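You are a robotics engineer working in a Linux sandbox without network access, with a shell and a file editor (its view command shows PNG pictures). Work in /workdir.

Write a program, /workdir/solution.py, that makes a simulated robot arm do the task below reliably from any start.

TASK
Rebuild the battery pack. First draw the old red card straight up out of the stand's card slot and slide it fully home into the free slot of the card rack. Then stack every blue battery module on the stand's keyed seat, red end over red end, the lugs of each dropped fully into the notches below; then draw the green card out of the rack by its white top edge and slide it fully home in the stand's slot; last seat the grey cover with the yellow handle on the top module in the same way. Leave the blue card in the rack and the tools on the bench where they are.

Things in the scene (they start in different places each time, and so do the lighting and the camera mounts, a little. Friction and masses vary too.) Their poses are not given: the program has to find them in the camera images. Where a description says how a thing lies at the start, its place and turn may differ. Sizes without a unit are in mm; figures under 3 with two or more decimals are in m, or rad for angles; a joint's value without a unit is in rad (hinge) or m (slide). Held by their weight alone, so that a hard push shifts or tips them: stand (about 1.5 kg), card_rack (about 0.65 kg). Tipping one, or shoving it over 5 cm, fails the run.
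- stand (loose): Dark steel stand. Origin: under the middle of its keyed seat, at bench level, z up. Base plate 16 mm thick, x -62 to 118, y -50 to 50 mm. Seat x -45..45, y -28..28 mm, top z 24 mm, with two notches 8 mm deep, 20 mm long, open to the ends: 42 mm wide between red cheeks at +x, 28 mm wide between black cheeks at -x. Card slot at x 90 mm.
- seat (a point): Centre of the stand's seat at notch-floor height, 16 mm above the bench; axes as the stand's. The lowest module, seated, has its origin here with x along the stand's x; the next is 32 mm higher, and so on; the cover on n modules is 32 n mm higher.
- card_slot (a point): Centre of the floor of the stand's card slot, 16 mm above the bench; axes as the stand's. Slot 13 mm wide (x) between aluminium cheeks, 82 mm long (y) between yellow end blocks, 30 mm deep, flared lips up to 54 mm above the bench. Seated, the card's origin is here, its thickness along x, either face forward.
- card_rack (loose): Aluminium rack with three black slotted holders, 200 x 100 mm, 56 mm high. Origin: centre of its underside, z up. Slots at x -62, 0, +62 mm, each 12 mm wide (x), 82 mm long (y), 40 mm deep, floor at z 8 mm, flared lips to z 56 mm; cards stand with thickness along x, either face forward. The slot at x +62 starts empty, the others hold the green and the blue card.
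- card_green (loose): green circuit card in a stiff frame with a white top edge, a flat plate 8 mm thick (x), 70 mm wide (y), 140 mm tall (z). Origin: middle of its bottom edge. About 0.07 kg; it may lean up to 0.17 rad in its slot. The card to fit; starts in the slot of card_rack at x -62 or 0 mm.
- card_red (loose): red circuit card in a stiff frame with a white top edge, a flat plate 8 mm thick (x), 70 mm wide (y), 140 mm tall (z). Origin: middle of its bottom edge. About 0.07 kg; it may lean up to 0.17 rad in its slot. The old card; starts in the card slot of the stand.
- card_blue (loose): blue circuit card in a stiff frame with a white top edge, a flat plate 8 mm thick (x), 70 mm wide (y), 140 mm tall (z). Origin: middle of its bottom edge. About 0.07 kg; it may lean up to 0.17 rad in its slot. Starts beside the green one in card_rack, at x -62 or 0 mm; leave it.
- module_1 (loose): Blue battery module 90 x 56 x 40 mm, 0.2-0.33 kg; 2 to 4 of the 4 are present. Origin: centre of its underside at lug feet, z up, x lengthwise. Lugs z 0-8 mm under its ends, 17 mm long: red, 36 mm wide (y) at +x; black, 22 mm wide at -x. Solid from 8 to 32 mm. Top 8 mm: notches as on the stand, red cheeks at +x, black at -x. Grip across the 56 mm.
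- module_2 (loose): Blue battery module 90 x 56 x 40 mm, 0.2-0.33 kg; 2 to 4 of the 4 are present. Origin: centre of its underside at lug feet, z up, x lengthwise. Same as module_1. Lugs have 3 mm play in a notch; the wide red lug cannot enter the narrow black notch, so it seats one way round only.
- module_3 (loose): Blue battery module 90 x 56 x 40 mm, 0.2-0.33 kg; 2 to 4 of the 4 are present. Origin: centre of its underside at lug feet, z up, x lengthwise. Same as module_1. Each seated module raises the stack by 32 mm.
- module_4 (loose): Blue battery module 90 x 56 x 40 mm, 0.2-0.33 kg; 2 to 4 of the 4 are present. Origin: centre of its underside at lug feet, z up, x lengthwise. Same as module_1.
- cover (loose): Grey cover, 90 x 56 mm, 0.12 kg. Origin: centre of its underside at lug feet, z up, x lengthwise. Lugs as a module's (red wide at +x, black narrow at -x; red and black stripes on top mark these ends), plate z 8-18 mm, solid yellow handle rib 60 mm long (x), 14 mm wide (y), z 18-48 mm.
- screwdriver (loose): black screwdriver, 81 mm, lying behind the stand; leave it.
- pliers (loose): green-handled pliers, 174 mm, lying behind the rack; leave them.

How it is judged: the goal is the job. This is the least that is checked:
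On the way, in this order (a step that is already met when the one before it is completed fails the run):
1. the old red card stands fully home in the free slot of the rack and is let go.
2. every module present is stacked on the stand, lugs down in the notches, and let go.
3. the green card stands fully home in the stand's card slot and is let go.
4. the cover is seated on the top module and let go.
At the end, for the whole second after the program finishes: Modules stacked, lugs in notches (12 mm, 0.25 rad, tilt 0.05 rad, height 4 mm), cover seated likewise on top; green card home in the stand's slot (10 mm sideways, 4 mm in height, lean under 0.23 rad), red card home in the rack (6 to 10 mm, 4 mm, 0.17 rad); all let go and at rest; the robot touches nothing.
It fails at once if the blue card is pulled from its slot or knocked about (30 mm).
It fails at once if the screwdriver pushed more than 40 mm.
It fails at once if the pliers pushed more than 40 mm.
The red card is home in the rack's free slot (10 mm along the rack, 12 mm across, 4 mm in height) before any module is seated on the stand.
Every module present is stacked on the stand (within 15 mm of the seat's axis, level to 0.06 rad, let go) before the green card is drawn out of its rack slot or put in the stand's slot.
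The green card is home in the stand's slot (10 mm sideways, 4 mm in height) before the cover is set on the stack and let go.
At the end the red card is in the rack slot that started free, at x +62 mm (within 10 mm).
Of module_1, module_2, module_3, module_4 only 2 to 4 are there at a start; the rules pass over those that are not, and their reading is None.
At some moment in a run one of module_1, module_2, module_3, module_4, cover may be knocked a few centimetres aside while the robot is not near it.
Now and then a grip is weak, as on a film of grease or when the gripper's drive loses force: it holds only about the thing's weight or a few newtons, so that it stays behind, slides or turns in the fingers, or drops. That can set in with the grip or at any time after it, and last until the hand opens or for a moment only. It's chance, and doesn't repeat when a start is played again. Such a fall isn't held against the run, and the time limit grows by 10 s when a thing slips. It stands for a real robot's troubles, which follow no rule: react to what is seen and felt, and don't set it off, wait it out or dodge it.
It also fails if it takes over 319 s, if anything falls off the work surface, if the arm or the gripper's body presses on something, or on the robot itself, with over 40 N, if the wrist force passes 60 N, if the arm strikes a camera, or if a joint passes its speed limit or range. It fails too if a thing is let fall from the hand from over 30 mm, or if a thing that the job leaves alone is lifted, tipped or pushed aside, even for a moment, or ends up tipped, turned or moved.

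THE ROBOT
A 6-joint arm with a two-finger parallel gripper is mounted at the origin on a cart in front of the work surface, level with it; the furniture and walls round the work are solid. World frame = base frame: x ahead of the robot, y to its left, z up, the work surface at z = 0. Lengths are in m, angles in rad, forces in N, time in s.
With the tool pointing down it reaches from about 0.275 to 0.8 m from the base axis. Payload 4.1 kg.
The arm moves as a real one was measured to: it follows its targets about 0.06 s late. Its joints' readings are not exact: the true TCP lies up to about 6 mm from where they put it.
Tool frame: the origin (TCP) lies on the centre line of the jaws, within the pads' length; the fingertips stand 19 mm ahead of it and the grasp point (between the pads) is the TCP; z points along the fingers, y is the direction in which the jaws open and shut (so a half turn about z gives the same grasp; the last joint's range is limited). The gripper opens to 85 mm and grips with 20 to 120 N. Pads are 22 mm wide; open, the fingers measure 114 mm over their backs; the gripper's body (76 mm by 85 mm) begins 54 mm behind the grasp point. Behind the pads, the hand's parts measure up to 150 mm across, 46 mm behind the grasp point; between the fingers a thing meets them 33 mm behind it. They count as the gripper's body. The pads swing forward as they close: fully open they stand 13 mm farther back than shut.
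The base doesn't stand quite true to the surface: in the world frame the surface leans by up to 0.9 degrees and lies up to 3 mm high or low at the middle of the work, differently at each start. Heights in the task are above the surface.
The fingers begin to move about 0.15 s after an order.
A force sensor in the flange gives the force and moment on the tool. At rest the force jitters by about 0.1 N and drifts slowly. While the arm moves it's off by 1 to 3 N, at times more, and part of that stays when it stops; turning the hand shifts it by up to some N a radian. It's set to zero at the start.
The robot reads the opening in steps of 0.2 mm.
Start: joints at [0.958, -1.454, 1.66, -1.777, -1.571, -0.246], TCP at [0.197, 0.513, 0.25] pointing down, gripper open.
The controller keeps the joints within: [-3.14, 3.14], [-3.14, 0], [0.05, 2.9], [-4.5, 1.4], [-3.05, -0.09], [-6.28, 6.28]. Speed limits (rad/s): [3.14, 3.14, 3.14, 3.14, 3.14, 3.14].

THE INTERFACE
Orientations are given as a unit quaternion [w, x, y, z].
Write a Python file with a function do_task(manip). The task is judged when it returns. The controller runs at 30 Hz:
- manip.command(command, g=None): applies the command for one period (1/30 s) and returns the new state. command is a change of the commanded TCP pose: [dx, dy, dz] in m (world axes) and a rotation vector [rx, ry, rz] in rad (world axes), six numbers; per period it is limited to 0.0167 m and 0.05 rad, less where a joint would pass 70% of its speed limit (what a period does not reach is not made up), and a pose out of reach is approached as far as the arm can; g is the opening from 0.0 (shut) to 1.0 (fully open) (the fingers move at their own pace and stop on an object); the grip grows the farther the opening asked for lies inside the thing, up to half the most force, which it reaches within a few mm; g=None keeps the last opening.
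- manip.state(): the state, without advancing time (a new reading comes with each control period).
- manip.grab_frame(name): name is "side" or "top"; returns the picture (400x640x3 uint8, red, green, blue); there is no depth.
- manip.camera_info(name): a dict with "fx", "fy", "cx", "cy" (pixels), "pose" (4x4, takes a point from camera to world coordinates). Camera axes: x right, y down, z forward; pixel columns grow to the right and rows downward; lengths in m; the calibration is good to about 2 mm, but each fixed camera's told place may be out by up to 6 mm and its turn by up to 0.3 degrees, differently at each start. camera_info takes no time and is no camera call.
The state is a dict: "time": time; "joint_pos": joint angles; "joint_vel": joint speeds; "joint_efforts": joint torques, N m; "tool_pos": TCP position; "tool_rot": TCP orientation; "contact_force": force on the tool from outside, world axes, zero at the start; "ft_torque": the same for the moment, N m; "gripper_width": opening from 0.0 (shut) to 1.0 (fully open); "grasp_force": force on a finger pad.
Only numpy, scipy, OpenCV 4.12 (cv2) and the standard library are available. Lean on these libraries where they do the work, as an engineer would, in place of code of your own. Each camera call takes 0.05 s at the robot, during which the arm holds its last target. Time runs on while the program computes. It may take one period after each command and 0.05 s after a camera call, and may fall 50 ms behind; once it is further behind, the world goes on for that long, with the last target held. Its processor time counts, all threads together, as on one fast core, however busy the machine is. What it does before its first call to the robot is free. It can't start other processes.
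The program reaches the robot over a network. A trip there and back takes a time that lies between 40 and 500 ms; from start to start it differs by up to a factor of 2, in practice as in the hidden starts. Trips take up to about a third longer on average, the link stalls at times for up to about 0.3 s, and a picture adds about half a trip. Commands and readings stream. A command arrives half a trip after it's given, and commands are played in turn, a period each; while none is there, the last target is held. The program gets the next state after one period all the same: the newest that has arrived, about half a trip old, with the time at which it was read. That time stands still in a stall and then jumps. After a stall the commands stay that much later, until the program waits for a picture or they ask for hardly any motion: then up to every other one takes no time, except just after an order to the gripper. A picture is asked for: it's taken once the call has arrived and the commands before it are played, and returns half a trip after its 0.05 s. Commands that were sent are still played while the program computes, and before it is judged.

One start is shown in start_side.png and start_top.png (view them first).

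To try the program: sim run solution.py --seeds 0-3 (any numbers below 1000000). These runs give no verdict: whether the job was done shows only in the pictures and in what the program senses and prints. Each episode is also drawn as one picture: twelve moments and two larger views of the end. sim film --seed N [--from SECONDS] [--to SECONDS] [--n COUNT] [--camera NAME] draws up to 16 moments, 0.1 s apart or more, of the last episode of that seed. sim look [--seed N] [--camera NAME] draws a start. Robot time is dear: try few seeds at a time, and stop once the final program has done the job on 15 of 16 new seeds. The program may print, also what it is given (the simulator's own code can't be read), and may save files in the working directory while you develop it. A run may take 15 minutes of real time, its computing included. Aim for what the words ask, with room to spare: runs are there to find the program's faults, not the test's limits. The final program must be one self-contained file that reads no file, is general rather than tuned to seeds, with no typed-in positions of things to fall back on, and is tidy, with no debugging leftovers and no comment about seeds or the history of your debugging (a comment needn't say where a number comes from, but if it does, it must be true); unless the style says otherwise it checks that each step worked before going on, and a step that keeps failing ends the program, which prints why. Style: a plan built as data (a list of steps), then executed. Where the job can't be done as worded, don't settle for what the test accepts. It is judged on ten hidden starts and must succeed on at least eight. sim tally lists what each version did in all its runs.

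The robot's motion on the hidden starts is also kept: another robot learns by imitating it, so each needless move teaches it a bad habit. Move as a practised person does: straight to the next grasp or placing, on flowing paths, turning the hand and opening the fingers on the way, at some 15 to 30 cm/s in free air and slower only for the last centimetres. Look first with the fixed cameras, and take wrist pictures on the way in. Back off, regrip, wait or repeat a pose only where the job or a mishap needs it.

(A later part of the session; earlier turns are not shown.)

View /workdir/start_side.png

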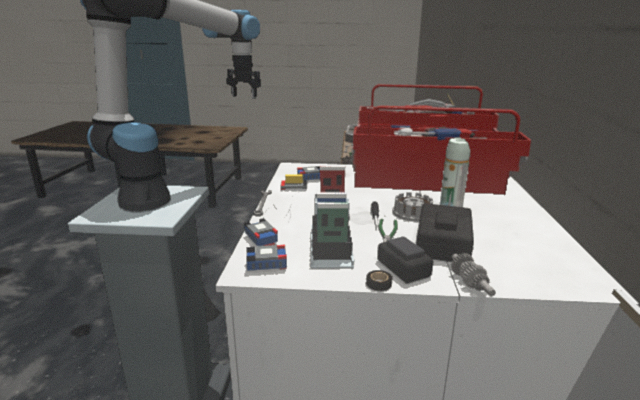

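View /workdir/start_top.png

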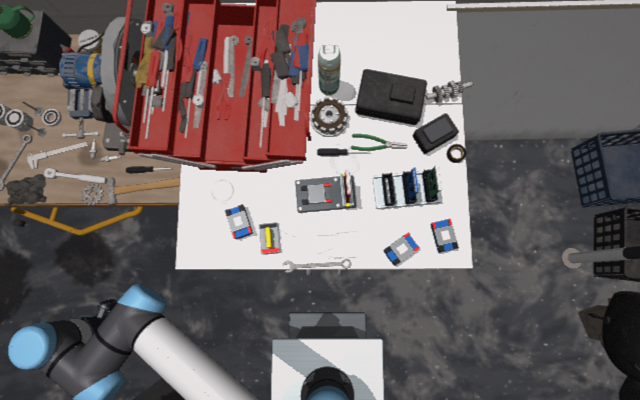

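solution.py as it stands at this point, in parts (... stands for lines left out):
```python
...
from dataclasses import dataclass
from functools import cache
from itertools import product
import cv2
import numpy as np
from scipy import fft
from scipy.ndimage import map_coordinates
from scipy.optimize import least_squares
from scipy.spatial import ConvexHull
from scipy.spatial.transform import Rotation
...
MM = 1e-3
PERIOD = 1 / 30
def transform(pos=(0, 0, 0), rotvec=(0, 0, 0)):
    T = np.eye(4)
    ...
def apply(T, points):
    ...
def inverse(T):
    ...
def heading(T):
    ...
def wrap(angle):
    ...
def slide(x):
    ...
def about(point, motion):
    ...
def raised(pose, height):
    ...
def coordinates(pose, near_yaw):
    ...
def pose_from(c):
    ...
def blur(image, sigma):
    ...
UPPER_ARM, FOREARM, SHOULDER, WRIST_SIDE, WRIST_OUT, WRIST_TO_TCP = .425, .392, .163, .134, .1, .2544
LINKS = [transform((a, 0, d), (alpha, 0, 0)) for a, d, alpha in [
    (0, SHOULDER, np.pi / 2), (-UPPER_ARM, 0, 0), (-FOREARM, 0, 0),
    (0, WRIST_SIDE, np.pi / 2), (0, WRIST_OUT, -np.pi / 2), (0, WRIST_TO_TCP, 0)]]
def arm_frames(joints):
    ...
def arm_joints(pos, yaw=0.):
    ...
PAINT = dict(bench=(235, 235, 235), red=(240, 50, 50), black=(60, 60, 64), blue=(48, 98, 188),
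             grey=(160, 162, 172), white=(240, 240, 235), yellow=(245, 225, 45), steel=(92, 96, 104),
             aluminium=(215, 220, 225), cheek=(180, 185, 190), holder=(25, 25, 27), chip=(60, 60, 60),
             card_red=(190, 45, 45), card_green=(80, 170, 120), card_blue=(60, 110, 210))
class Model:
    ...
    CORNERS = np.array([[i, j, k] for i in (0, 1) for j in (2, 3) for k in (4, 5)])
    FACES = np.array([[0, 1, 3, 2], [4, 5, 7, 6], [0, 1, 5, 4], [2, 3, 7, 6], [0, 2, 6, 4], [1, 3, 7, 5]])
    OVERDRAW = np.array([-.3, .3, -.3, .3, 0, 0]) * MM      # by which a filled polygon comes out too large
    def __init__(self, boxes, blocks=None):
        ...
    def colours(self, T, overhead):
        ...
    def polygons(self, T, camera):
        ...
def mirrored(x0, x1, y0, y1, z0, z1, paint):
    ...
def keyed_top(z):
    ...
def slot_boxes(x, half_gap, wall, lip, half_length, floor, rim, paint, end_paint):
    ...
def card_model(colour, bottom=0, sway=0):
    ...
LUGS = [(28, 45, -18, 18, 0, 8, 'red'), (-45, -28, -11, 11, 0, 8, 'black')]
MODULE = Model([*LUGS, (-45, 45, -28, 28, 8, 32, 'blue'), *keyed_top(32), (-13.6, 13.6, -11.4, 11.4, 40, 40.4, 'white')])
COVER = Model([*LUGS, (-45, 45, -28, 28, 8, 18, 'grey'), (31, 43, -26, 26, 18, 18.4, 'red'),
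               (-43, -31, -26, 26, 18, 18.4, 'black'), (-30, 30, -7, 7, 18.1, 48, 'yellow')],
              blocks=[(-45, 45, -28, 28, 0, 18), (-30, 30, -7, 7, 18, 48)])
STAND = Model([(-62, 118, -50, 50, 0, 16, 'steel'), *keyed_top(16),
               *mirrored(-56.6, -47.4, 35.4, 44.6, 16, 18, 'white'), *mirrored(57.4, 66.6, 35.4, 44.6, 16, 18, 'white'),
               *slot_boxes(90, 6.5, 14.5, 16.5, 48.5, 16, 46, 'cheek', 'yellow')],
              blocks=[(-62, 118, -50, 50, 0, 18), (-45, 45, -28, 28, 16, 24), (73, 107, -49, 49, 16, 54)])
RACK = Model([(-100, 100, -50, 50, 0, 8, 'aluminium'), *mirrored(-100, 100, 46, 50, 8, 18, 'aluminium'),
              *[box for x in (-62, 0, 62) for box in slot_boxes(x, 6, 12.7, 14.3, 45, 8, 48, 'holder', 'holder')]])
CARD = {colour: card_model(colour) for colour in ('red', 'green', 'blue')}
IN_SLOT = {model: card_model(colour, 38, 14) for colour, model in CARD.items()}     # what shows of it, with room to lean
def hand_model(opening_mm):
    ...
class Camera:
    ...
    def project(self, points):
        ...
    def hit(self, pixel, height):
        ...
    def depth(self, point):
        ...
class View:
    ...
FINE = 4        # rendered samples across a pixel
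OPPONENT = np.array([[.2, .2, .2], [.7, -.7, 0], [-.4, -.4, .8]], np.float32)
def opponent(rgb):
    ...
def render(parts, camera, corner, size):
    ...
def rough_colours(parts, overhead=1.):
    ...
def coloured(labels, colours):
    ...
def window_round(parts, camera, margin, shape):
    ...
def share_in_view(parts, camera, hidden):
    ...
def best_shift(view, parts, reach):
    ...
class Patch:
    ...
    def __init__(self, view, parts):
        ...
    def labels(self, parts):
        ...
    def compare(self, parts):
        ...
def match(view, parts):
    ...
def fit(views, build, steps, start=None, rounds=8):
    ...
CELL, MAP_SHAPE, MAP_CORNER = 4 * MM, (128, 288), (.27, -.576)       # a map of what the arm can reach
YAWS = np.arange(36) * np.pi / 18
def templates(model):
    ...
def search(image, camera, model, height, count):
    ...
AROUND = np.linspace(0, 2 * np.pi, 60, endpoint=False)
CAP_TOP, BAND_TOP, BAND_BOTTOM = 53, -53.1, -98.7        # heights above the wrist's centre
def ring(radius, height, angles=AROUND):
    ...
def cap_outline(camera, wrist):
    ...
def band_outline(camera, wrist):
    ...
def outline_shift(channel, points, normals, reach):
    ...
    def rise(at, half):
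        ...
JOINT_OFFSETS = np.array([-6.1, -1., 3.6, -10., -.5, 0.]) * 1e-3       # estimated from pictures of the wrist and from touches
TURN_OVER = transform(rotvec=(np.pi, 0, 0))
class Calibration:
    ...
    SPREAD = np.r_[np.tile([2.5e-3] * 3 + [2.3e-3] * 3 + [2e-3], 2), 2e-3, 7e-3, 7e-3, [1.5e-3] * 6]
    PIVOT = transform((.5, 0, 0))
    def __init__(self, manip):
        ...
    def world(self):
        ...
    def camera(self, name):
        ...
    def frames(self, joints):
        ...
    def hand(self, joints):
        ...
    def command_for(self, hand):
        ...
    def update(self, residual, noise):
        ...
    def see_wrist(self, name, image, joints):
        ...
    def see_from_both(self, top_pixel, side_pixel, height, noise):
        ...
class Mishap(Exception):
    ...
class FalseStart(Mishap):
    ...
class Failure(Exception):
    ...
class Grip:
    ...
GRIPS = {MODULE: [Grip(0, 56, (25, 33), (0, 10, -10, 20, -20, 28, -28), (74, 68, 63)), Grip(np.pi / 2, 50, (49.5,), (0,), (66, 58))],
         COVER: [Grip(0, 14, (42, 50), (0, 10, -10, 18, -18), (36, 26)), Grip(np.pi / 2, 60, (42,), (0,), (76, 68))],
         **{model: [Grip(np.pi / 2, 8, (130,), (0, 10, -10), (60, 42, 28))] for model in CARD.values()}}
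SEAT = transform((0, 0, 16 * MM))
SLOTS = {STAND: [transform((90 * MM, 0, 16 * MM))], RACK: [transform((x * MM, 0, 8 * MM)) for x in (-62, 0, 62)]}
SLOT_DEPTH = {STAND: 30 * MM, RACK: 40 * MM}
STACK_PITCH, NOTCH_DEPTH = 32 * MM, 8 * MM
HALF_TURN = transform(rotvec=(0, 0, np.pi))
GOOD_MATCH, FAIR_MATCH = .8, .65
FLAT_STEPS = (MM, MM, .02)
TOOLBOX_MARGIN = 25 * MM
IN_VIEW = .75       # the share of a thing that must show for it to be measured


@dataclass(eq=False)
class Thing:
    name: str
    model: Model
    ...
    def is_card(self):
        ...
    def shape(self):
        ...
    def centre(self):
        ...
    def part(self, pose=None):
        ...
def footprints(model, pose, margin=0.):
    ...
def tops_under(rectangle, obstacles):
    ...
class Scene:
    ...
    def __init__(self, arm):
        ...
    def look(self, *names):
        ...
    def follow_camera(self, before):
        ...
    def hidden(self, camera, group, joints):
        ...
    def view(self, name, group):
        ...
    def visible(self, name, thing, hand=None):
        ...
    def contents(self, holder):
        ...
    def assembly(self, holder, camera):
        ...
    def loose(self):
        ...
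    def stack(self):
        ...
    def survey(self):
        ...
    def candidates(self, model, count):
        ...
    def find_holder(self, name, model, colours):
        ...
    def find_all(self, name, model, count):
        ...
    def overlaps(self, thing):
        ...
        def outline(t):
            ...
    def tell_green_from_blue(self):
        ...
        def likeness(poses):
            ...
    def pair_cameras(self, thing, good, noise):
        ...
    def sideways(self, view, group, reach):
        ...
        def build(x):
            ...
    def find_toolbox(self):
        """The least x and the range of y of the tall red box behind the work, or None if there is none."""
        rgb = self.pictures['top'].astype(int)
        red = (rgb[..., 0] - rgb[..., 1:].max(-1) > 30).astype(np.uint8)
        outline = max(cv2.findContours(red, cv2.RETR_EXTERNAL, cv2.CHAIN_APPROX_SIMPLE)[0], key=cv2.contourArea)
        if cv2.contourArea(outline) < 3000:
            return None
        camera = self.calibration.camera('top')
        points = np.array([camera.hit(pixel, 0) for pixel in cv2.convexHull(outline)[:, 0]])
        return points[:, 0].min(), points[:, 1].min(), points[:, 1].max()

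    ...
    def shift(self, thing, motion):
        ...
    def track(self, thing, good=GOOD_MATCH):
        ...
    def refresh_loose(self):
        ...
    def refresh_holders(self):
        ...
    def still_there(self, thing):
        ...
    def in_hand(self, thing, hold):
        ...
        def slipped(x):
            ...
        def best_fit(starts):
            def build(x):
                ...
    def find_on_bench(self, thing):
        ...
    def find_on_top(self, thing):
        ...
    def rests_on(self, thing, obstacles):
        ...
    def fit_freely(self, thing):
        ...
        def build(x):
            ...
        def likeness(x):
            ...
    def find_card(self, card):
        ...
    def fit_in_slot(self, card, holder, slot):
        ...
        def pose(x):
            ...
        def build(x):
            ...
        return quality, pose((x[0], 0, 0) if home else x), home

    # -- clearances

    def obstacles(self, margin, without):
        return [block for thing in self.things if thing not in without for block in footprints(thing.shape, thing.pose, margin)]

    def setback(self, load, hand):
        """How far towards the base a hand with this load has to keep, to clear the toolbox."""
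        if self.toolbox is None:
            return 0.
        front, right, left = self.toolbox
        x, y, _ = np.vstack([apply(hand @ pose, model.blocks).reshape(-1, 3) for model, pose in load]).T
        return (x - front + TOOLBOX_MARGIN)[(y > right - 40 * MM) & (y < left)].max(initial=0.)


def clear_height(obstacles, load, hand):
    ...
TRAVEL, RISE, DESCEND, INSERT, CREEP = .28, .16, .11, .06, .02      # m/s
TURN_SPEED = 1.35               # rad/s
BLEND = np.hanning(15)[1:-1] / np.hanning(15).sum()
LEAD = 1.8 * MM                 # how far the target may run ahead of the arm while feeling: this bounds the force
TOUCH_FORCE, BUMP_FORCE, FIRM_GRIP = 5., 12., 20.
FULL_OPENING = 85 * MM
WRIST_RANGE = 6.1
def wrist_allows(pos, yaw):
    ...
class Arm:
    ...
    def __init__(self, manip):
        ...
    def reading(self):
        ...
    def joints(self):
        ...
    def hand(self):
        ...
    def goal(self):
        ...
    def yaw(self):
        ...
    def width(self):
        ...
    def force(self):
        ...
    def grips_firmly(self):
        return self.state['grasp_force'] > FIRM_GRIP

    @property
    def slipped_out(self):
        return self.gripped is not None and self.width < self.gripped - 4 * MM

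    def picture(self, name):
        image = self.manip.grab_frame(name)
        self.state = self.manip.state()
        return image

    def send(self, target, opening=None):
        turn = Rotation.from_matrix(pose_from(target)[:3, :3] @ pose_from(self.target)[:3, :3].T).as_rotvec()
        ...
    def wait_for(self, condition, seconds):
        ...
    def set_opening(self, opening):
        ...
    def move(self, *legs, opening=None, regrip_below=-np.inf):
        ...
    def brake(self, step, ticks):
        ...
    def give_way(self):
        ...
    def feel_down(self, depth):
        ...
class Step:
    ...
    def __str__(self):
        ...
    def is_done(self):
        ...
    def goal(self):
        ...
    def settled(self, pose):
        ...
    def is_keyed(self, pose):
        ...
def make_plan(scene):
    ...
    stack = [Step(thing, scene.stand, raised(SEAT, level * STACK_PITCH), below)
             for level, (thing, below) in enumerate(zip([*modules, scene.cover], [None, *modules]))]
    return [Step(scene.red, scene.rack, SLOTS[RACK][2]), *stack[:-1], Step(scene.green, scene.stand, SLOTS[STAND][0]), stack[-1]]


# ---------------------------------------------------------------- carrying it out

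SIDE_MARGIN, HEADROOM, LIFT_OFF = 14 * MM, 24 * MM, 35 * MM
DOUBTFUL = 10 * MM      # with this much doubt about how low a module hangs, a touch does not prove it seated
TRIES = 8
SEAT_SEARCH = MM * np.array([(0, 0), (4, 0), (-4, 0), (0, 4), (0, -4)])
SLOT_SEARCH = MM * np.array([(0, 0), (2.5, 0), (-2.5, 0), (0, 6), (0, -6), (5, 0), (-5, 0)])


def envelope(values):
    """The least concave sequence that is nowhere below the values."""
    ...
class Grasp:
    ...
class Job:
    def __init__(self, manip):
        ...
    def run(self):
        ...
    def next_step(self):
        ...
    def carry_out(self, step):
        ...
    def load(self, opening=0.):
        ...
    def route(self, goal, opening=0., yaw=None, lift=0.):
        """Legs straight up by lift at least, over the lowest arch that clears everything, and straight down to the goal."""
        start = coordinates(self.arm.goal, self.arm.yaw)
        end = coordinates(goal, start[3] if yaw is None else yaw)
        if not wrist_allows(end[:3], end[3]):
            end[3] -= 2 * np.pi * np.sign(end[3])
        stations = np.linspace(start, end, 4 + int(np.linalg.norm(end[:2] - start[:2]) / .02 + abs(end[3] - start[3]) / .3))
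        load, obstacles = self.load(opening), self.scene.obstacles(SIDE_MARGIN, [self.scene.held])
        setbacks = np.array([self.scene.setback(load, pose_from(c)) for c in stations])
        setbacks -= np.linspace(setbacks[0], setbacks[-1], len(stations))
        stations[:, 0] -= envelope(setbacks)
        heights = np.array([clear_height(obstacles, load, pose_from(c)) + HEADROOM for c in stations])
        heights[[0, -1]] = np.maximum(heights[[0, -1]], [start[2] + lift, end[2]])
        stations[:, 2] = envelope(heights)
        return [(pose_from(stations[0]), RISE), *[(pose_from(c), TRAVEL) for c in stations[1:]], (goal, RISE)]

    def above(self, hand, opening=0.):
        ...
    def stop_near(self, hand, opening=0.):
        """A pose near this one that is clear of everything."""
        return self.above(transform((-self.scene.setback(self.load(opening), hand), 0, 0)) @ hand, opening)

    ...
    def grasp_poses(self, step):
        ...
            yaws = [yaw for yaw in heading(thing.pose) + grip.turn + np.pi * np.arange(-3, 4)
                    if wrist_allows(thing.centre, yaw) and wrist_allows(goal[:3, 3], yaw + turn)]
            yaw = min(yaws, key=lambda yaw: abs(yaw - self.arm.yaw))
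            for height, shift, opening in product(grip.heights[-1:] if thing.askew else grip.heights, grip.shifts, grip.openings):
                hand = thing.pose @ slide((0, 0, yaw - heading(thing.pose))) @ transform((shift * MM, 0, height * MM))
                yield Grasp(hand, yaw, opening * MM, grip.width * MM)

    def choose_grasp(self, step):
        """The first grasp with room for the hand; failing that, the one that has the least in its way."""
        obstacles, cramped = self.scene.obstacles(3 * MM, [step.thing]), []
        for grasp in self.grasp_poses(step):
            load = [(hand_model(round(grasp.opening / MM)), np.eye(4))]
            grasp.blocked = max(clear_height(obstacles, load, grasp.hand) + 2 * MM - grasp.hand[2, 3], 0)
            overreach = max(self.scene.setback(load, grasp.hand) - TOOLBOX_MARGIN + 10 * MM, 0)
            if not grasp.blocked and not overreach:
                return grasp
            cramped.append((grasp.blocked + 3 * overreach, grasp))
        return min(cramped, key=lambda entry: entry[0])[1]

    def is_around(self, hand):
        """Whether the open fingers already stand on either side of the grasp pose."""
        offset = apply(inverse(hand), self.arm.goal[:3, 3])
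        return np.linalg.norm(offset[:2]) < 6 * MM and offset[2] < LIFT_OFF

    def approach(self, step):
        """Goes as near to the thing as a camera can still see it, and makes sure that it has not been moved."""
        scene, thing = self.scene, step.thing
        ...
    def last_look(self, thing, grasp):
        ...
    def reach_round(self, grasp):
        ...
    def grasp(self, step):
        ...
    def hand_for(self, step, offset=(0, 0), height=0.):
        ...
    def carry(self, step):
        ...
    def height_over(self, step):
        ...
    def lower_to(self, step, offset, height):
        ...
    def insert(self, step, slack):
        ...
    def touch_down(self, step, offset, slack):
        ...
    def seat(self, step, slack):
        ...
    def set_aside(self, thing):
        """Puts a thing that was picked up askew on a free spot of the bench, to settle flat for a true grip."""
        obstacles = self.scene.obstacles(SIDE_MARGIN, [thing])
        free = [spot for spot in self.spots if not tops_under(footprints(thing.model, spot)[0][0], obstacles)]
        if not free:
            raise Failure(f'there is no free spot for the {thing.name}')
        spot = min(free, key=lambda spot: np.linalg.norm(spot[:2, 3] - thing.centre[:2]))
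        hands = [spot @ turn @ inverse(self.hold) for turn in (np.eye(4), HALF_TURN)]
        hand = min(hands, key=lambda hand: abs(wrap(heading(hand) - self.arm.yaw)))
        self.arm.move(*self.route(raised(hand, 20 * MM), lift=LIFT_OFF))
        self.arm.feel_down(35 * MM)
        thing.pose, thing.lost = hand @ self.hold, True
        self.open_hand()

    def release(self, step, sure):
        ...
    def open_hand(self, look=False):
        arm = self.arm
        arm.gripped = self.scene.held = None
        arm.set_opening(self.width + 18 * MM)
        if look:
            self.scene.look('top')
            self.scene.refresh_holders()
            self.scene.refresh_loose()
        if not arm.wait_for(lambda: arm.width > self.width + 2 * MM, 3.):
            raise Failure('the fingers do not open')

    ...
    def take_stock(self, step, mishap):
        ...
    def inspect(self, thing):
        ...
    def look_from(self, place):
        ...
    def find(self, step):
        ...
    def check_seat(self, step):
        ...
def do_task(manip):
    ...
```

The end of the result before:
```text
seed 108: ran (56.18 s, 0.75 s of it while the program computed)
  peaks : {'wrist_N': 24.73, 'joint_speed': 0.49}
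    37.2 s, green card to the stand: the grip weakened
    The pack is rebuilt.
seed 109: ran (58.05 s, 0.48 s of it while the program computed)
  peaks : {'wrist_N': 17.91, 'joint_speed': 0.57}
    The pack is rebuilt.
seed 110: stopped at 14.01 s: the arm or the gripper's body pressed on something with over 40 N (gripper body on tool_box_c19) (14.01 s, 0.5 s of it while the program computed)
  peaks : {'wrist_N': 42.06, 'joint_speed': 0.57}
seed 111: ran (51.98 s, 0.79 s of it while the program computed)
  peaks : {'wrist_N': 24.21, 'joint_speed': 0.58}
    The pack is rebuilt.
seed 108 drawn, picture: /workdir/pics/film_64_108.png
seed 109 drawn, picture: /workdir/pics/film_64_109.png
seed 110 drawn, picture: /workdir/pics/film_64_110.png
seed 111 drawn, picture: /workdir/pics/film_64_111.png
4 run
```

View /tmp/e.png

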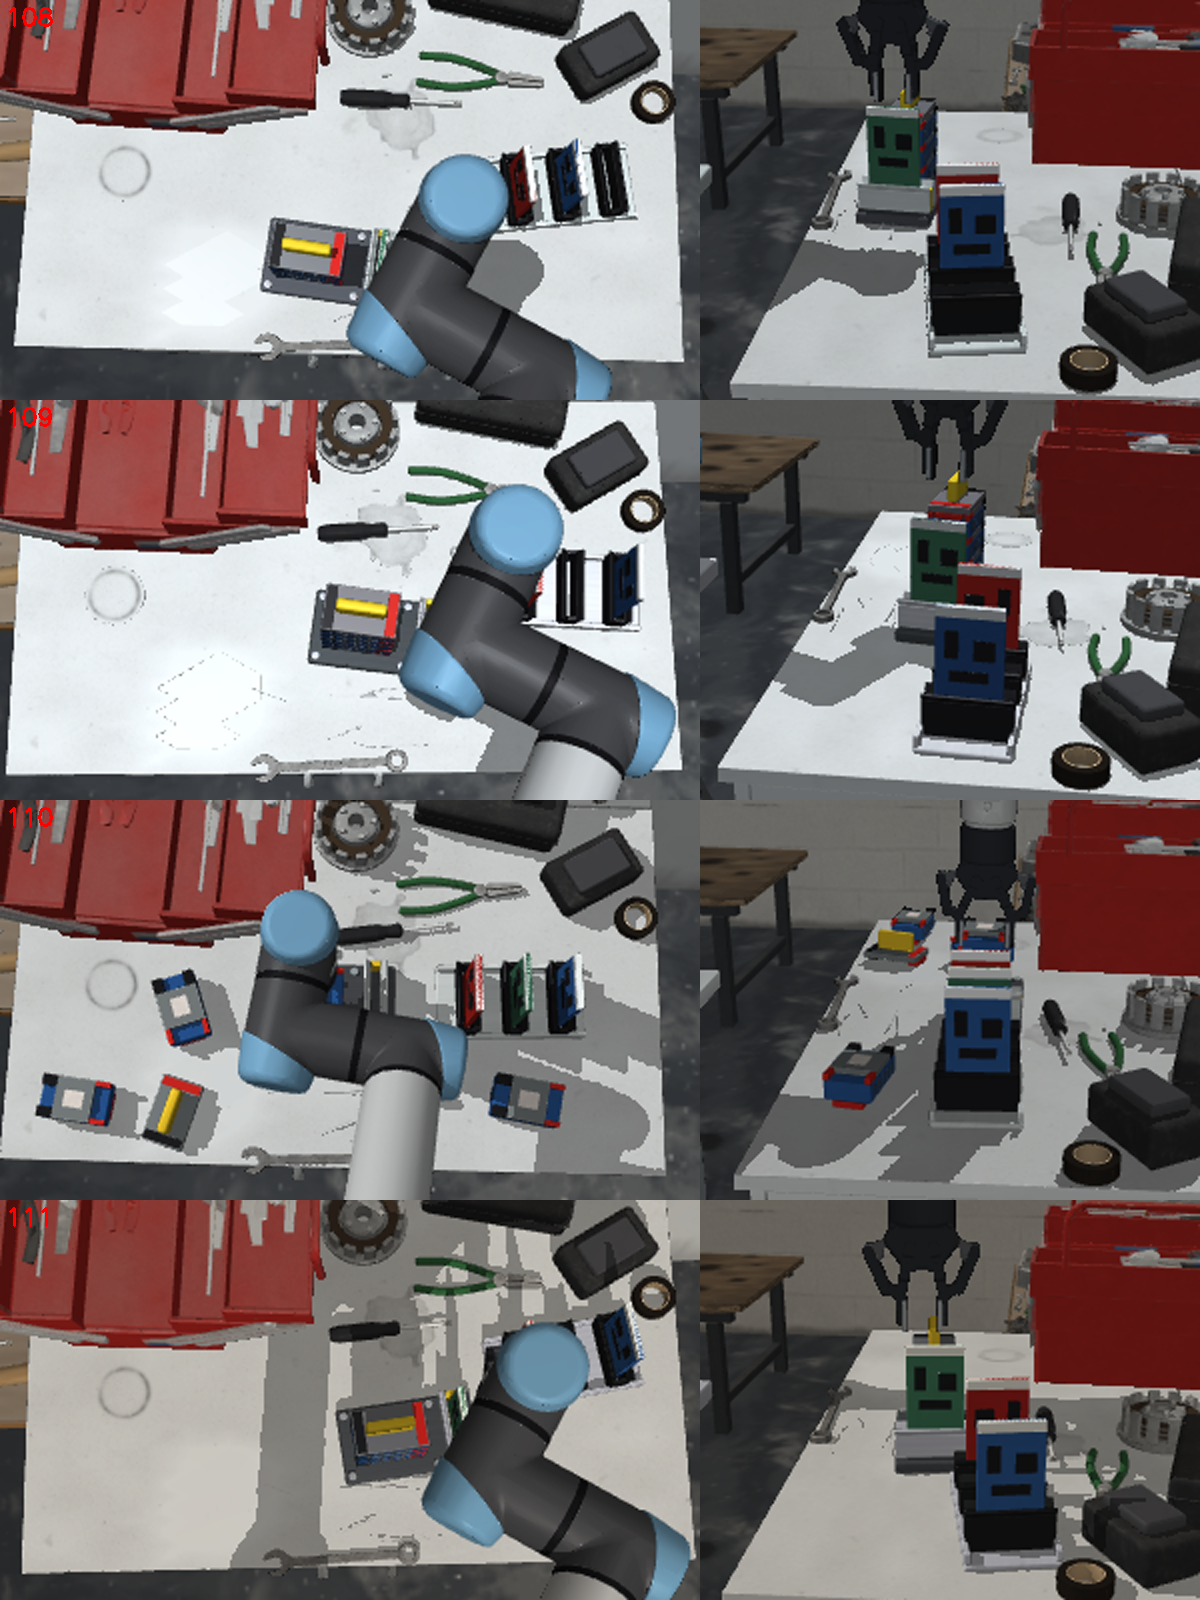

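```bash
cd /workdir && sim film --seed 110 --from 10.4 --to 14.01 --n 12 --camera top; sim film --seed 110 --from 12.9 --to 14.01 --n 6 --camera side; sim look --seed 110 --camera top; cat dev/cap.py
```

```text
picture: /workdir/pics/part_4_110.png
picture: /workdir/pics/part_5_110.png
picture: /workdir/pics/look_4.png
import numpy as np, cv2, time, os, pickle
def do_task(manip):
    s=manip.state()
    out={'state':s}
    ts=[]
    for n in ['top','side']:
        out[n+'_info']=manip.camera_info(n)
        out[n]=[]
        for k in range(2):
            out[n].append(manip.grab_frame(n)); ts.append(manip.state()['time'])
    key='%06d'%int(abs(out['top_info']['pose'][0,3])*1e6)
    pickle.dump(out,open(f'/workdir/data/cap_{key}.pkl','wb'))
    print('KEY',key,ts)
```

View /workdir/pics/part_4_110.png

View /workdir/pics/part_5_110.png

View /workdir/pics/look_4.png

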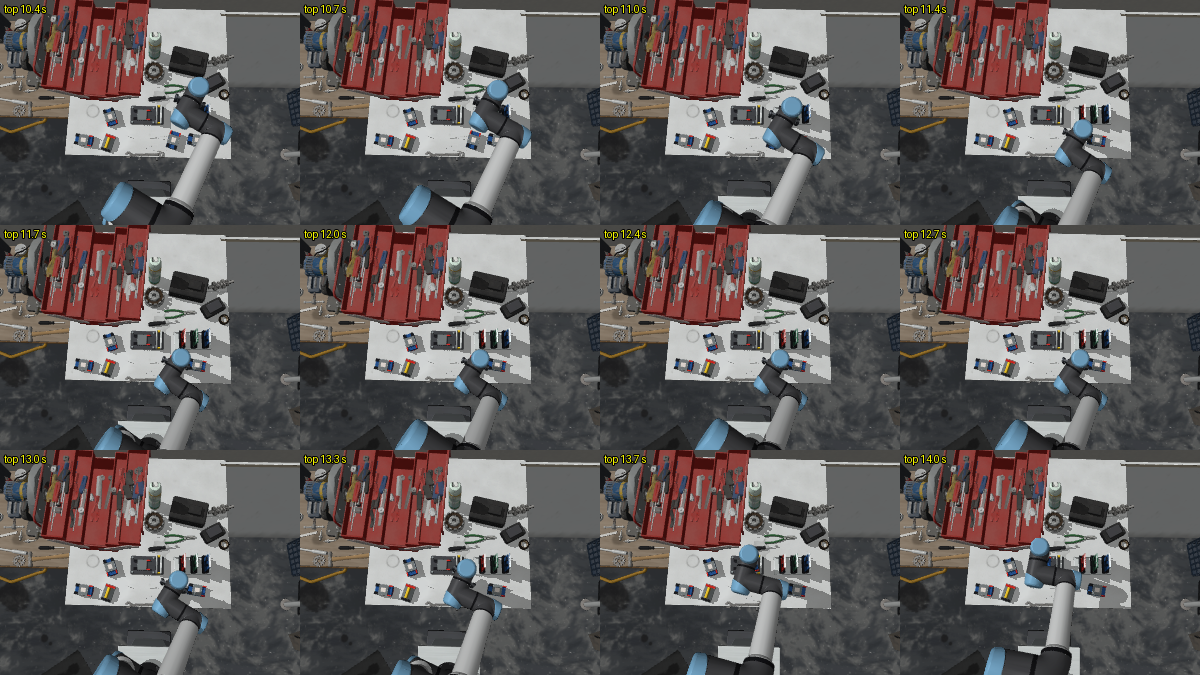

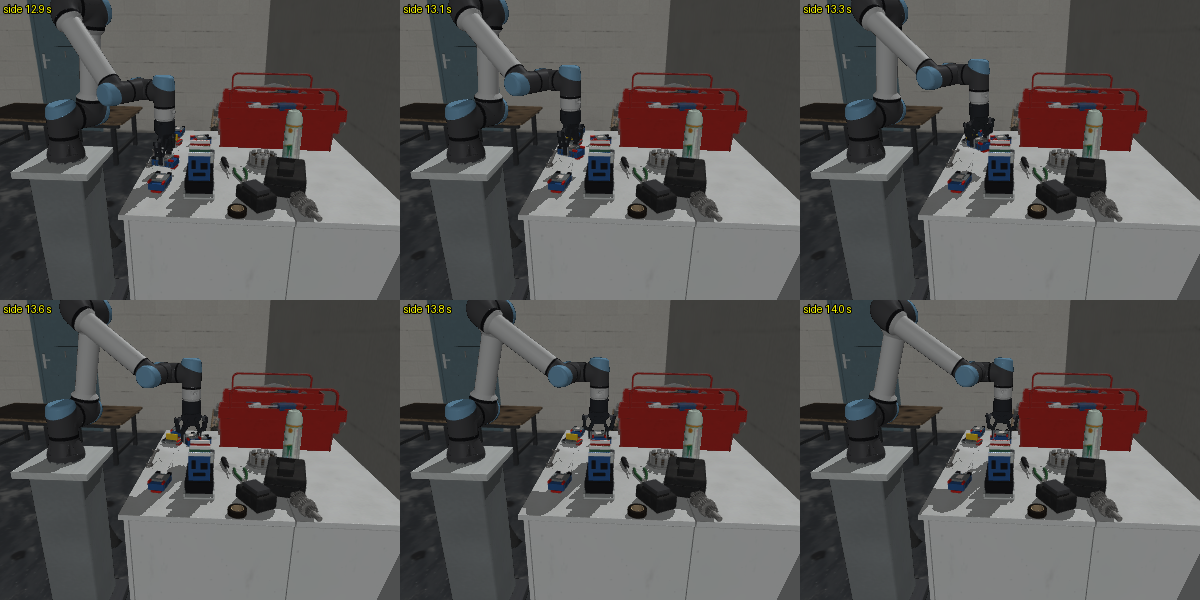

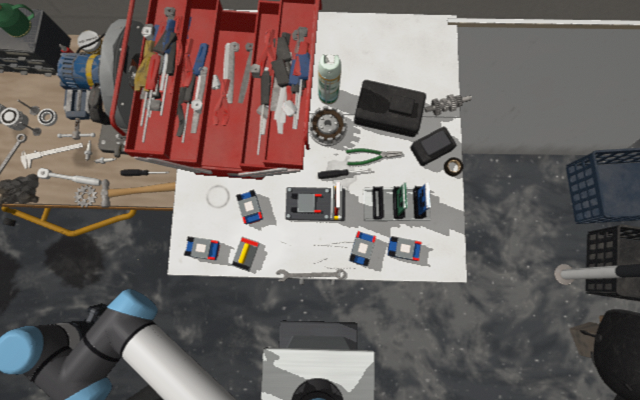

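```bash
cd /workdir && sim run dev/cap.py --seeds 110 | grep KEY; f=$(ls data/cap_*.pkl); mv $f data/s110.pkl; export OMP_NUM_THREADS=1; cat > dev/box.py <<'EOF'
import sys,pickle; sys.path.insert(0,'/workdir')
import solution as S, numpy as np, cv2
np.set_printoptions(precision=1,suppress=True,linewidth=200)
class M:
    def __init__(s,d): s.d=d
    def state(s): return s.d['state']
    def camera_info(s,n): return s.d[n+'_info']
    def grab_frame(s,n): return s.d[n][0]
def job(i):
    j=S.Job(M(pickle.load(open(f'/workdir/data/s{i}.pkl','rb')))); j.scene.survey(); return j
if __name__=='__main__':
    for i in [110,*range(16)]:
        j=job(i); sc=j.scene; print(i,'stand',sc.stand.pose[:2,3]*1e3,round(S.heading(sc.stand.pose),2),'box',np.array(sc.toolbox)*1e3,'top cam',sc.calibration.camera('top').pose[:3,3]*1e3,'side',sc.calibration.camera('side').pose[:3,3]*1e3)
    j=job(110); P=j.scene.pictures
    a=cv2.resize(P['top'][130:230,190:350,::-1],None,fx=6,fy=6,interpolation=cv2.INTER_CUBIC)
    b=cv2.resize(np.clip(P['side'][90:210,310:410,::-1]*1.5,0,255).astype(np.uint8),None,fx=5,fy=5,interpolation=cv2.INTER_CUBIC)
    cv2.imwrite('/tmp/a.png',np.hstack([a,b]))
EOF
python dev/box.py
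```

View /tmp/a.png

```text
    KEY 303095 [0.1083, 0.25, 0.3917, 0.5167]
110 stand [571.2  50.3] -1.57 box [652.5  21.  684.2] top cam [ 312.2    2.7 1345.5] side [  636.5 -1240.9   505.2]
0 stand [533.6 -44.6] -1.96 box [650.2  17.3 677. ] top cam [ 343.9   28.8 1338.4] side [  625.8 -1224.2   505. ]
1 stand [535.2   5. ] -1.21 box [651.2  35.1 683.1] top cam [ 356.7   19.8 1337.3] side [  646.6 -1215.7   529.7]
2 stand [527.8  -7.8] -1.9 box [657.8  22.1 680.2] top cam [ 331.6   12.1 1360.8] side [  649.4 -1222.3   522.2]
3 stand [459.    3.3] -1.51 box [655.3  20.5 622.6] top cam [ 338.2    0.5 1355.7] side [  621.6 -1228.8   510.8]
4 stand [536.1  51.2] -1.91 box [656.4  18.8 679.2] top cam [ 354.3   18.7 1334.6] side [  635.6 -1215.    531.3]
5 stand [484.9 -20.1] -1.75 box [655.7  20.2 680.1] top cam [ 321.2    7.4 1363.5] side [  655.6 -1229.8   504.3]
6 stand [539.4  65.2] -1.67 box [653.8  28.5 624.5] top cam [ 336.9    0.5 1359.8] side [  630.9 -1229.6   527. ]
7 stand [486.1  30.1] -1.79 box [652.5  28.3 623. ] top cam [ 339.3   24.2 1329.8] side [  627.7 -1242.5   495.2]
8 stand [496.7  64.2] -1.34 box [655.8  15.7 675.7] top cam [ 323.4   23.5 1353. ] side [  655.  -1215.2   521.5]
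9 stand [483.   37.4] -1.35 box [654.2  19.8 621. ] top cam [ 321.6   12.7 1359.2] side [  649.9 -1240.6   511.5]
10 stand [562.2  -1.9] -1.85 box [647.2  20.7 678.7] top cam [ 339.    11.2 1364.8] side [  643.1 -1203.7   499.2]
11 stand [532.  -16.6] -1.95 box [653.3  20.1 680.1] top cam [ 321.1   17.6 1328.6] side [  630.  -1223.8   507.2]
12 stand [480.9  78. ] -1.83 box [653.7  26.2 681.6] top cam [ 317.6   13.3 1360.1] side [  646.3 -1233.7   528.2]
13 stand [506.1   4.6] -1.76 box [653.8  32.  682.4] top cam [ 355.3    2.1 1340.5] side [  658.1 -1240.7   505.1]
14 stand [510.3 -41.1] -1.28 box [645.5  26.3 690.7] top cam [ 318.9   12.4 1332.1] side [  659.5 -1206.9   511.5]
15 stand [516.8  12.6] -1.93 box [650.2  26.6 687.2] top cam [ 324.   -3. 1329.] side [  657.8 -1240.3   519.2]
```

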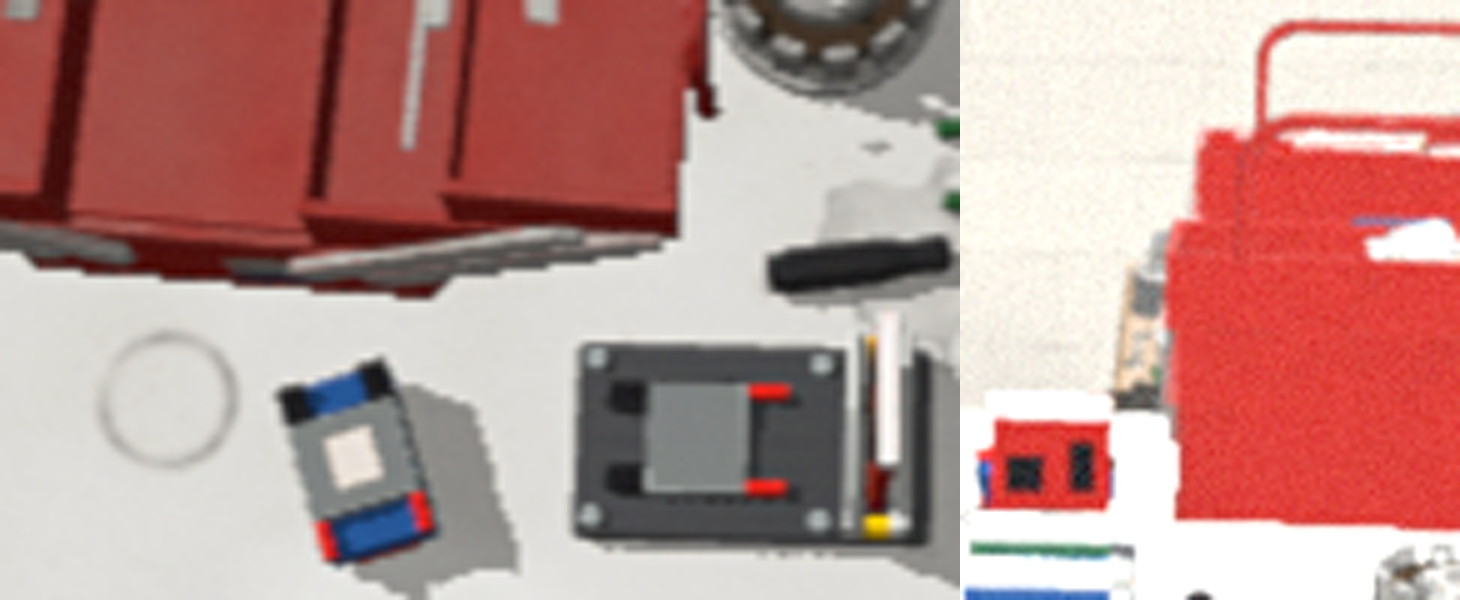

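```bash
cd /workdir && export OMP_NUM_THREADS=1; cat > /tmp/tri.py <<'EOF'
import sys; sys.path.insert(0,'/workdir/dev')
from box import *
from scipy.optimize import least_squares
j=job(110); sc=j.scene; T,Sd=sc.calibration.camera('top'),sc.calibration.camera('side')
tp=lambda u,v:np.array([(u+.5)/6-.5+190,(v+.5)/6-.5+130]); sp=lambda u,v:np.array([(u-960+.5)/5-.5+310,(v+.5)/5-.5+90])
def tri(a,b):
    r=least_squares(lambda p:np.r_[T.project(p)-a,Sd.project(p)-b],[.6,.1,.1]); return r.x*1e3,r.fun
print('tray top corner',*tri(tp(678,205),sp(1168,250)))
print('base bottom corner',*tri(tp(432,297),sp(1176,520)), T.hit(tp(432,297),0)*1e3, Sd.hit(sp(1176,520),0)*1e3, 'base left',T.hit(tp(30,266),0)*1e3)
for z in(.09,.1,.11,.12,.13,.14):print('tray bottom corner if z',z,T.hit(tp(678,237),z)*1e3,'bar end',T.hit(tp(660,250),z)*1e3)
for z in(.02,.03,.05):print('bar low',z,T.hit(tp(440,285),z)*1e3,T.hit(tp(295,276),z)*1e3)
for i in [110,*range(16)]:
    j=job(i); sc=j.scene; out=[]
    for st in S.make_plan(sc):
        g=j.choose_grasp(st); hm=S.hand_model(round(g.opening*1e3))
        def reach(h):
            p=S.apply(h,hm.blocks).reshape(-1,3); p=p[p[:,1]>.02]; return int(p[:,0].max(initial=0)*1e3)
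        out.append((reach(g.hand),reach(st.goal()@S.inverse(st.thing.pose)@g.hand)))
    print(i,out)
EOF
python /tmp/tri.py
```

```text
tray top corner [634.7  54.1 222.7] [-0.  -0.1 -0.1  0. ]
base bottom corner [645.6 188.4   4. ] [-0.  -0.2 -0.3  0.1] [645.9 188.9   0. ] [646.6 200.6   0. ] base left [656.8 396.5   0. ]
tray bottom corner if z 0.09 [656.4  59.6  90. ] bar end [649.7  68.   90. ]
tray bottom corner if z 0.1 [653.7  59.1 100. ] bar end [647.   67.5 100. ]
tray bottom corner if z 0.11 [651.   58.7 110. ] bar end [644.4  67.  110. ]
tray bottom corner if z 0.12 [648.2  58.2 120. ] bar end [641.7  66.5 120. ]
tray bottom corner if z 0.13 [645.5  57.8 130. ] bar end [639.   65.9 130. ]
tray bottom corner if z 0.14 [642.7  57.3 140. ] bar end [636.3  65.4 140. ]
bar low 0.02 [647.3 182.4  20. ] [650.  256.1  20. ]
bar low 0.03 [644.7 181.   30. ] [647.4 254.2  30. ]
bar low 0.05 [639.7 178.3  50. ] [642.4 250.3  50. ]
110 [(590, 0), (0, 644), (603, 551), (0, 632), (501, 0), (0, 590), (463, 567)]
0 [(0, 0), (0, 0), (484, 0), (0, 549), (527, 0), (0, 0), (614, 561)]
1 [(0, 0), (494, 597), (0, 555), (609, 0), (0, 0), (489, 618)]
2 [(0, 0), (0, 499), (600, 0), (487, 601), (0, 0), (489, 550)]
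3 [(0, 0), (532, 530), (0, 535), (0, 0), (0, 0)]
4 [(547, 0), (502, 611), (0, 556), (0, 0), (0, 546), (461, 0)]
5 [(0, 0), (0, 449), (503, 0), (0, 0), (537, 538)]
6 [(556, 0), (0, 614), (548, 459), (457, 570), (499, 535), (0, 556), (0, 562)]
7 [(0, 0), (0, 561), (542, 0), (519, 555), (0, 545), (0, 0), (467, 0)]
8 [(544, 0), (614, 572), (487, 601), (0, 530), (0, 544), (520, 0)]
9 [(505, 0), (0, 558), (527, 0), (0, 506), (0, 538)]
10 [(0, 0), (0, 614), (608, 0), (466, 623), (0, 0), (500, 550)]
11 [(0, 0), (0, 506), (0, 0), (545, 0), (0, 0), (480, 572)]
12 [(505, 0), (516, 556), (0, 538), (0, 0), (0, 505), (501, 0)]
13 [(0, 0), (465, 555), (533, 533), (0, 0), (0, 563)]
14 [(0, 0), (600, 0), (476, 595), (0, 0), (490, 506)]
15 [(0, 0), (0, 570), (567, 0), (485, 583), (0, 0), (0, 533)]
```

```bash
cd /workdir && cp solution.py dev/v4.py && python - <<'EOF'
s=open('solution.py').read()
def rep(a,b):
    global s
    assert s.count(a)==1,a
    s=s.replace(a,b)
rep("TOOLBOX_MARGIN = 25 * MM\n","TOOLBOX_MARGIN = 30 * MM        # its trays overhang its foot by some 20 mm\n")
rep('"""The least x and the range of y of the tall red box behind the work, or None if there is none."""','"""The least x and y of the front of the tall red box behind the work, or None if there is none."""')
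rep("""        points = np.array([camera.hit(pixel, 0) for pixel in cv2.convexHull(outline)[:, 0]])
        return points[:, 0].min(), points[:, 1].min(), points[:, 1].max()
""","""        points = np.array([camera.hit(pixel, 0)[:2] for pixel in outline[:, 0]])
        return points[points[:, 0] < points[:, 0].min() + 50 * MM].min(0)
""")
rep("def setback(self, load, hand):","def setback(self, load, hand, spare=0.):")
rep("""        front, right, left = self.toolbox
""","""        front, right = self.toolbox - TOOLBOX_MARGIN - spare
""")
rep("(x - front + TOOLBOX_MARGIN)[(y > right - 40 * MM) & (y < left)].max(initial=0.)","(x - front)[y > right].max(initial=0.)")
rep("self.scene.setback(load, pose_from(c)) for c in stations","self.scene.setback(load, pose_from(c), SIDE_MARGIN) for c in stations")
rep("-self.scene.setback(self.load(opening), hand), 0, 0)","-self.scene.setback(self.load(opening), hand, SIDE_MARGIN), 0, 0)")
i,j=s.index("    def choose_grasp(self, step):"),s.index("    def is_around(")
s=s[:i]+'''    def choose_grasp(self, step):
        """The first grasp with room for the hand, here and at the goal; failing that, the one with the least in its way."""
        thing, cramped = step.thing, []
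        obstacles = self.scene.obstacles(3 * MM, [thing])
        motions = [np.eye(4)] if thing.askew else [np.eye(4), step.goal() @ inverse(thing.pose)]
        for grasp in self.grasp_poses(step):
            load = [(hand_model(round(grasp.opening / MM)), np.eye(4))]
            grasp.blocked = max(clear_height(obstacles, load, grasp.hand) + 2 * MM - grasp.hand[2, 3], 0)
            overreach = max(self.scene.setback(load, motion @ grasp.hand) for motion in motions)
            if not grasp.blocked and not overreach:
                return grasp
            cramped.append((grasp.blocked + 3 * overreach, grasp))
        return min(cramped, key=lambda entry: entry[0])[1]

'''+s[j:]
i,j=s.index("        obstacles = self.scene.obstacles(SIDE_MARGIN, [thing])\n        free"),s.index("        self.arm.move(*self.route(raised(hand, 20 * MM)")
s=s[:i]+'''        obstacles = self.scene.obstacles(SIDE_MARGIN, [thing])
        hands = [spot @ turn @ inverse(self.hold) for spot in self.spots for turn in (np.eye(4), HALF_TURN)
                 if not tops_under(footprints(thing.model, spot)[0][0], obstacles)]
        if not hands:
            raise Failure(f'there is no free spot for the {thing.name}')
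        hand = min(hands, key=lambda hand: (self.scene.setback(self.load(self.width + RELEASE), hand), self.arm.time_to(hand)))
'''+s[j:]
rep("        arm.set_opening(self.width + 18 * MM)","        arm.set_opening(self.width + RELEASE)")
rep("SIDE_MARGIN, HEADROOM, LIFT_OFF = 14 * MM, 24 * MM, 35 * MM\n","SIDE_MARGIN, HEADROOM, LIFT_OFF = 14 * MM, 24 * MM, 35 * MM\nRELEASE = 18 * MM       # by which the fingers open to let go\n")
rep("""    def picture(self, name):
""","""    def time_to(self, pose):
        return max(np.linalg.norm(pose[:3, 3] - self.target[:3]) / TRAVEL, abs(wrap(heading(pose) - self.yaw)) / TURN_SPEED)

    def picture(self, name):
""")
open('solution.py','w').write(s)
EOF
export OMP_NUM_THREADS=1; cat > /tmp/tri.py <<'EOF'
import sys,time; sys.path.insert(0,'/workdir/dev')
from box import *
for i in [110,*range(16)]:
    j=job(i); sc=j.scene; out=[]; t=time.process_time()
    for st in S.make_plan(sc):
        g=j.choose_grasp(st); o=S.inverse(st.thing.pose)@g.hand
        out.append(f"{g.width*1e3:.0f}/{g.opening*1e3:.0f}/{np.hypot(*o[:2,3])*1e3:.0f}")
    print(i,sc.stand.pose[:2,3]*1e3,sc.toolbox*1e3,out,round(time.process_time()-t,3))
# sweep of stand places
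j=job(110); sc=j.scene; base=sc.stand.pose.copy(); plan=S.make_plan(sc)
for x in(.55,.565,.58):
  for y in(-.02,.02,.05,.085):
    row=[]
    for yaw in(-1.97,-1.57,-1.17):
        sc.stand.pose=S.slide((x,y,yaw))
        for st in(plan[1],plan[-1]):
            st.below=None; g=j.choose_grasp(st); o=S.inverse(st.thing.pose)@g.hand
            row.append(f"{g.width*1e3:.0f}/{np.hypot(*o[:2,3])*1e3:.0f}:{sc.setback([(S.hand_model(round(g.width*1e3+18)),np.eye(4))],st.goal()@o)*1e3:.0f}")
    print(x,y,row)
EOF
python /tmp/tri.py
```

```text
110 [571.2  50.3] [652.5  65.6] ['8/60/0', '50/66/0', '56/74/0', '56/74/20', '56/74/0', '8/42/0', '14/36/0'] 0.015
0 [533.6 -44.6] [650.2  60.9] ['8/60/0', '56/74/0', '56/74/0', '56/74/0', '56/74/0', '8/42/0', '14/36/0'] 0.004
1 [535.2   5. ] [651.2  67. ] ['8/60/0', '56/74/0', '56/74/0', '56/74/0', '8/42/0', '14/36/0'] 0.004
2 [527.8  -7.8] [657.8  66.1] ['8/60/0', '56/74/0', '56/74/0', '56/74/0', '8/42/0', '14/36/0'] 0.003
3 [459.    3.3] [655.3  61.3] ['8/60/0', '56/74/0', '56/74/0', '8/42/0', '14/36/0'] 0.003
4 [536.1  51.2] [656.4  65.3] ['8/60/0', '56/74/0', '56/74/0', '56/74/0', '8/42/0', '14/36/0'] 0.003
5 [484.9 -20.1] [655.7  66.4] ['8/60/0', '56/74/0', '56/74/0', '8/42/0', '14/36/0'] 0.003
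6 [539.4  65.2] [653.8  68.9] ['8/60/0', '56/74/0', '56/74/0', '56/74/0', '56/74/0', '8/42/0', '14/36/0'] 0.004
7 [486.1  30.1] [652.5  60.8] ['8/60/0', '56/74/0', '56/74/0', '56/74/0', '56/74/0', '8/42/0', '14/36/0'] 0.004
8 [496.7  64.2] [655.8  63.4] ['8/60/0', '56/74/0', '56/74/0', '56/74/0', '8/42/0', '14/36/0'] 0.004
9 [483.   37.4] [654.2  67. ] ['8/60/0', '56/74/0', '56/74/0', '8/42/0', '14/36/0'] 0.003
10 [562.2  -1.9] [647.2  64.5] ['8/60/0', '56/74/0', '56/74/0', '56/74/20', '8/42/0', '14/36/0'] 0.005
11 [532.  -16.6] [653.3  63.3] ['8/60/0', '56/74/0', '56/74/0', '56/74/0', '8/42/0', '14/36/0'] 0.004
12 [480.9  78. ] [653.7  67.9] ['8/60/0', '56/74/0', '56/74/0', '56/74/0', '8/42/0', '14/36/0'] 0.004
13 [506.1   4.6] [653.8  65.2] ['8/60/0', '56/74/0', '56/74/0', '8/42/0', '14/36/0'] 0.003
14 [510.3 -41.1] [645.5  70.4] ['8/60/0', '56/74/0', '56/74/0', '8/42/0', '14/36/0'] 0.003
15 [516.8  12.6] [650.2  67.8] ['8/60/0', '56/74/0', '56/74/0', '56/74/0', '8/42/0', '14/36/0'] 0.006
0.55 -0.02 ['56/0:0', '14/0:0', '56/0:0', '14/0:0', '56/0:0', '14/0:0']
0.55 0.02 ['56/0:0', '14/0:0', '56/0:1', '14/0:0', '56/0:0', '14/0:0']
0.55 0.05 ['56/10:0', '14/0:0', '56/0:1', '14/0:0', '56/10:0', '14/0:0']
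0.55 0.085 ['56/10:0', '14/0:0', '56/0:1', '14/0:0', '56/10:0', '14/0:0']
0.565 -0.02 ['56/0:0', '14/0:0', '56/0:0', '14/0:0', '56/0:0', '14/0:0']
0.565 0.02 ['56/0:0', '14/0:0', '56/10:0', '14/10:0', '50/0:0', '14/0:0']
0.565 0.05 ['56/10:0', '14/10:0', '50/0:0', '60/0:0', '50/0:0', '60/0:0']
0.565 0.085 ['50/0:0', '60/0:0', '50/0:0', '60/0:0', '50/0:0', '60/0:0']
0.58 -0.02 ['56/0:0', '14/0:0', '56/0:0', '14/0:0', '56/0:0', '14/0:0']
0.58 0.02 ['56/10:0', '14/10:0', '56/28:0', '60/0:0', '50/0:0', '60/0:0']
0.58 0.05 ['56/28:1', '14/18:5', '50/0:0', '60/0:0', '50/0:0', '60/0:0']
0.58 0.085 ['50/0:9', '60/0:9', '50/0:0', '60/0:0', '50/0:9', '60/0:9']
```

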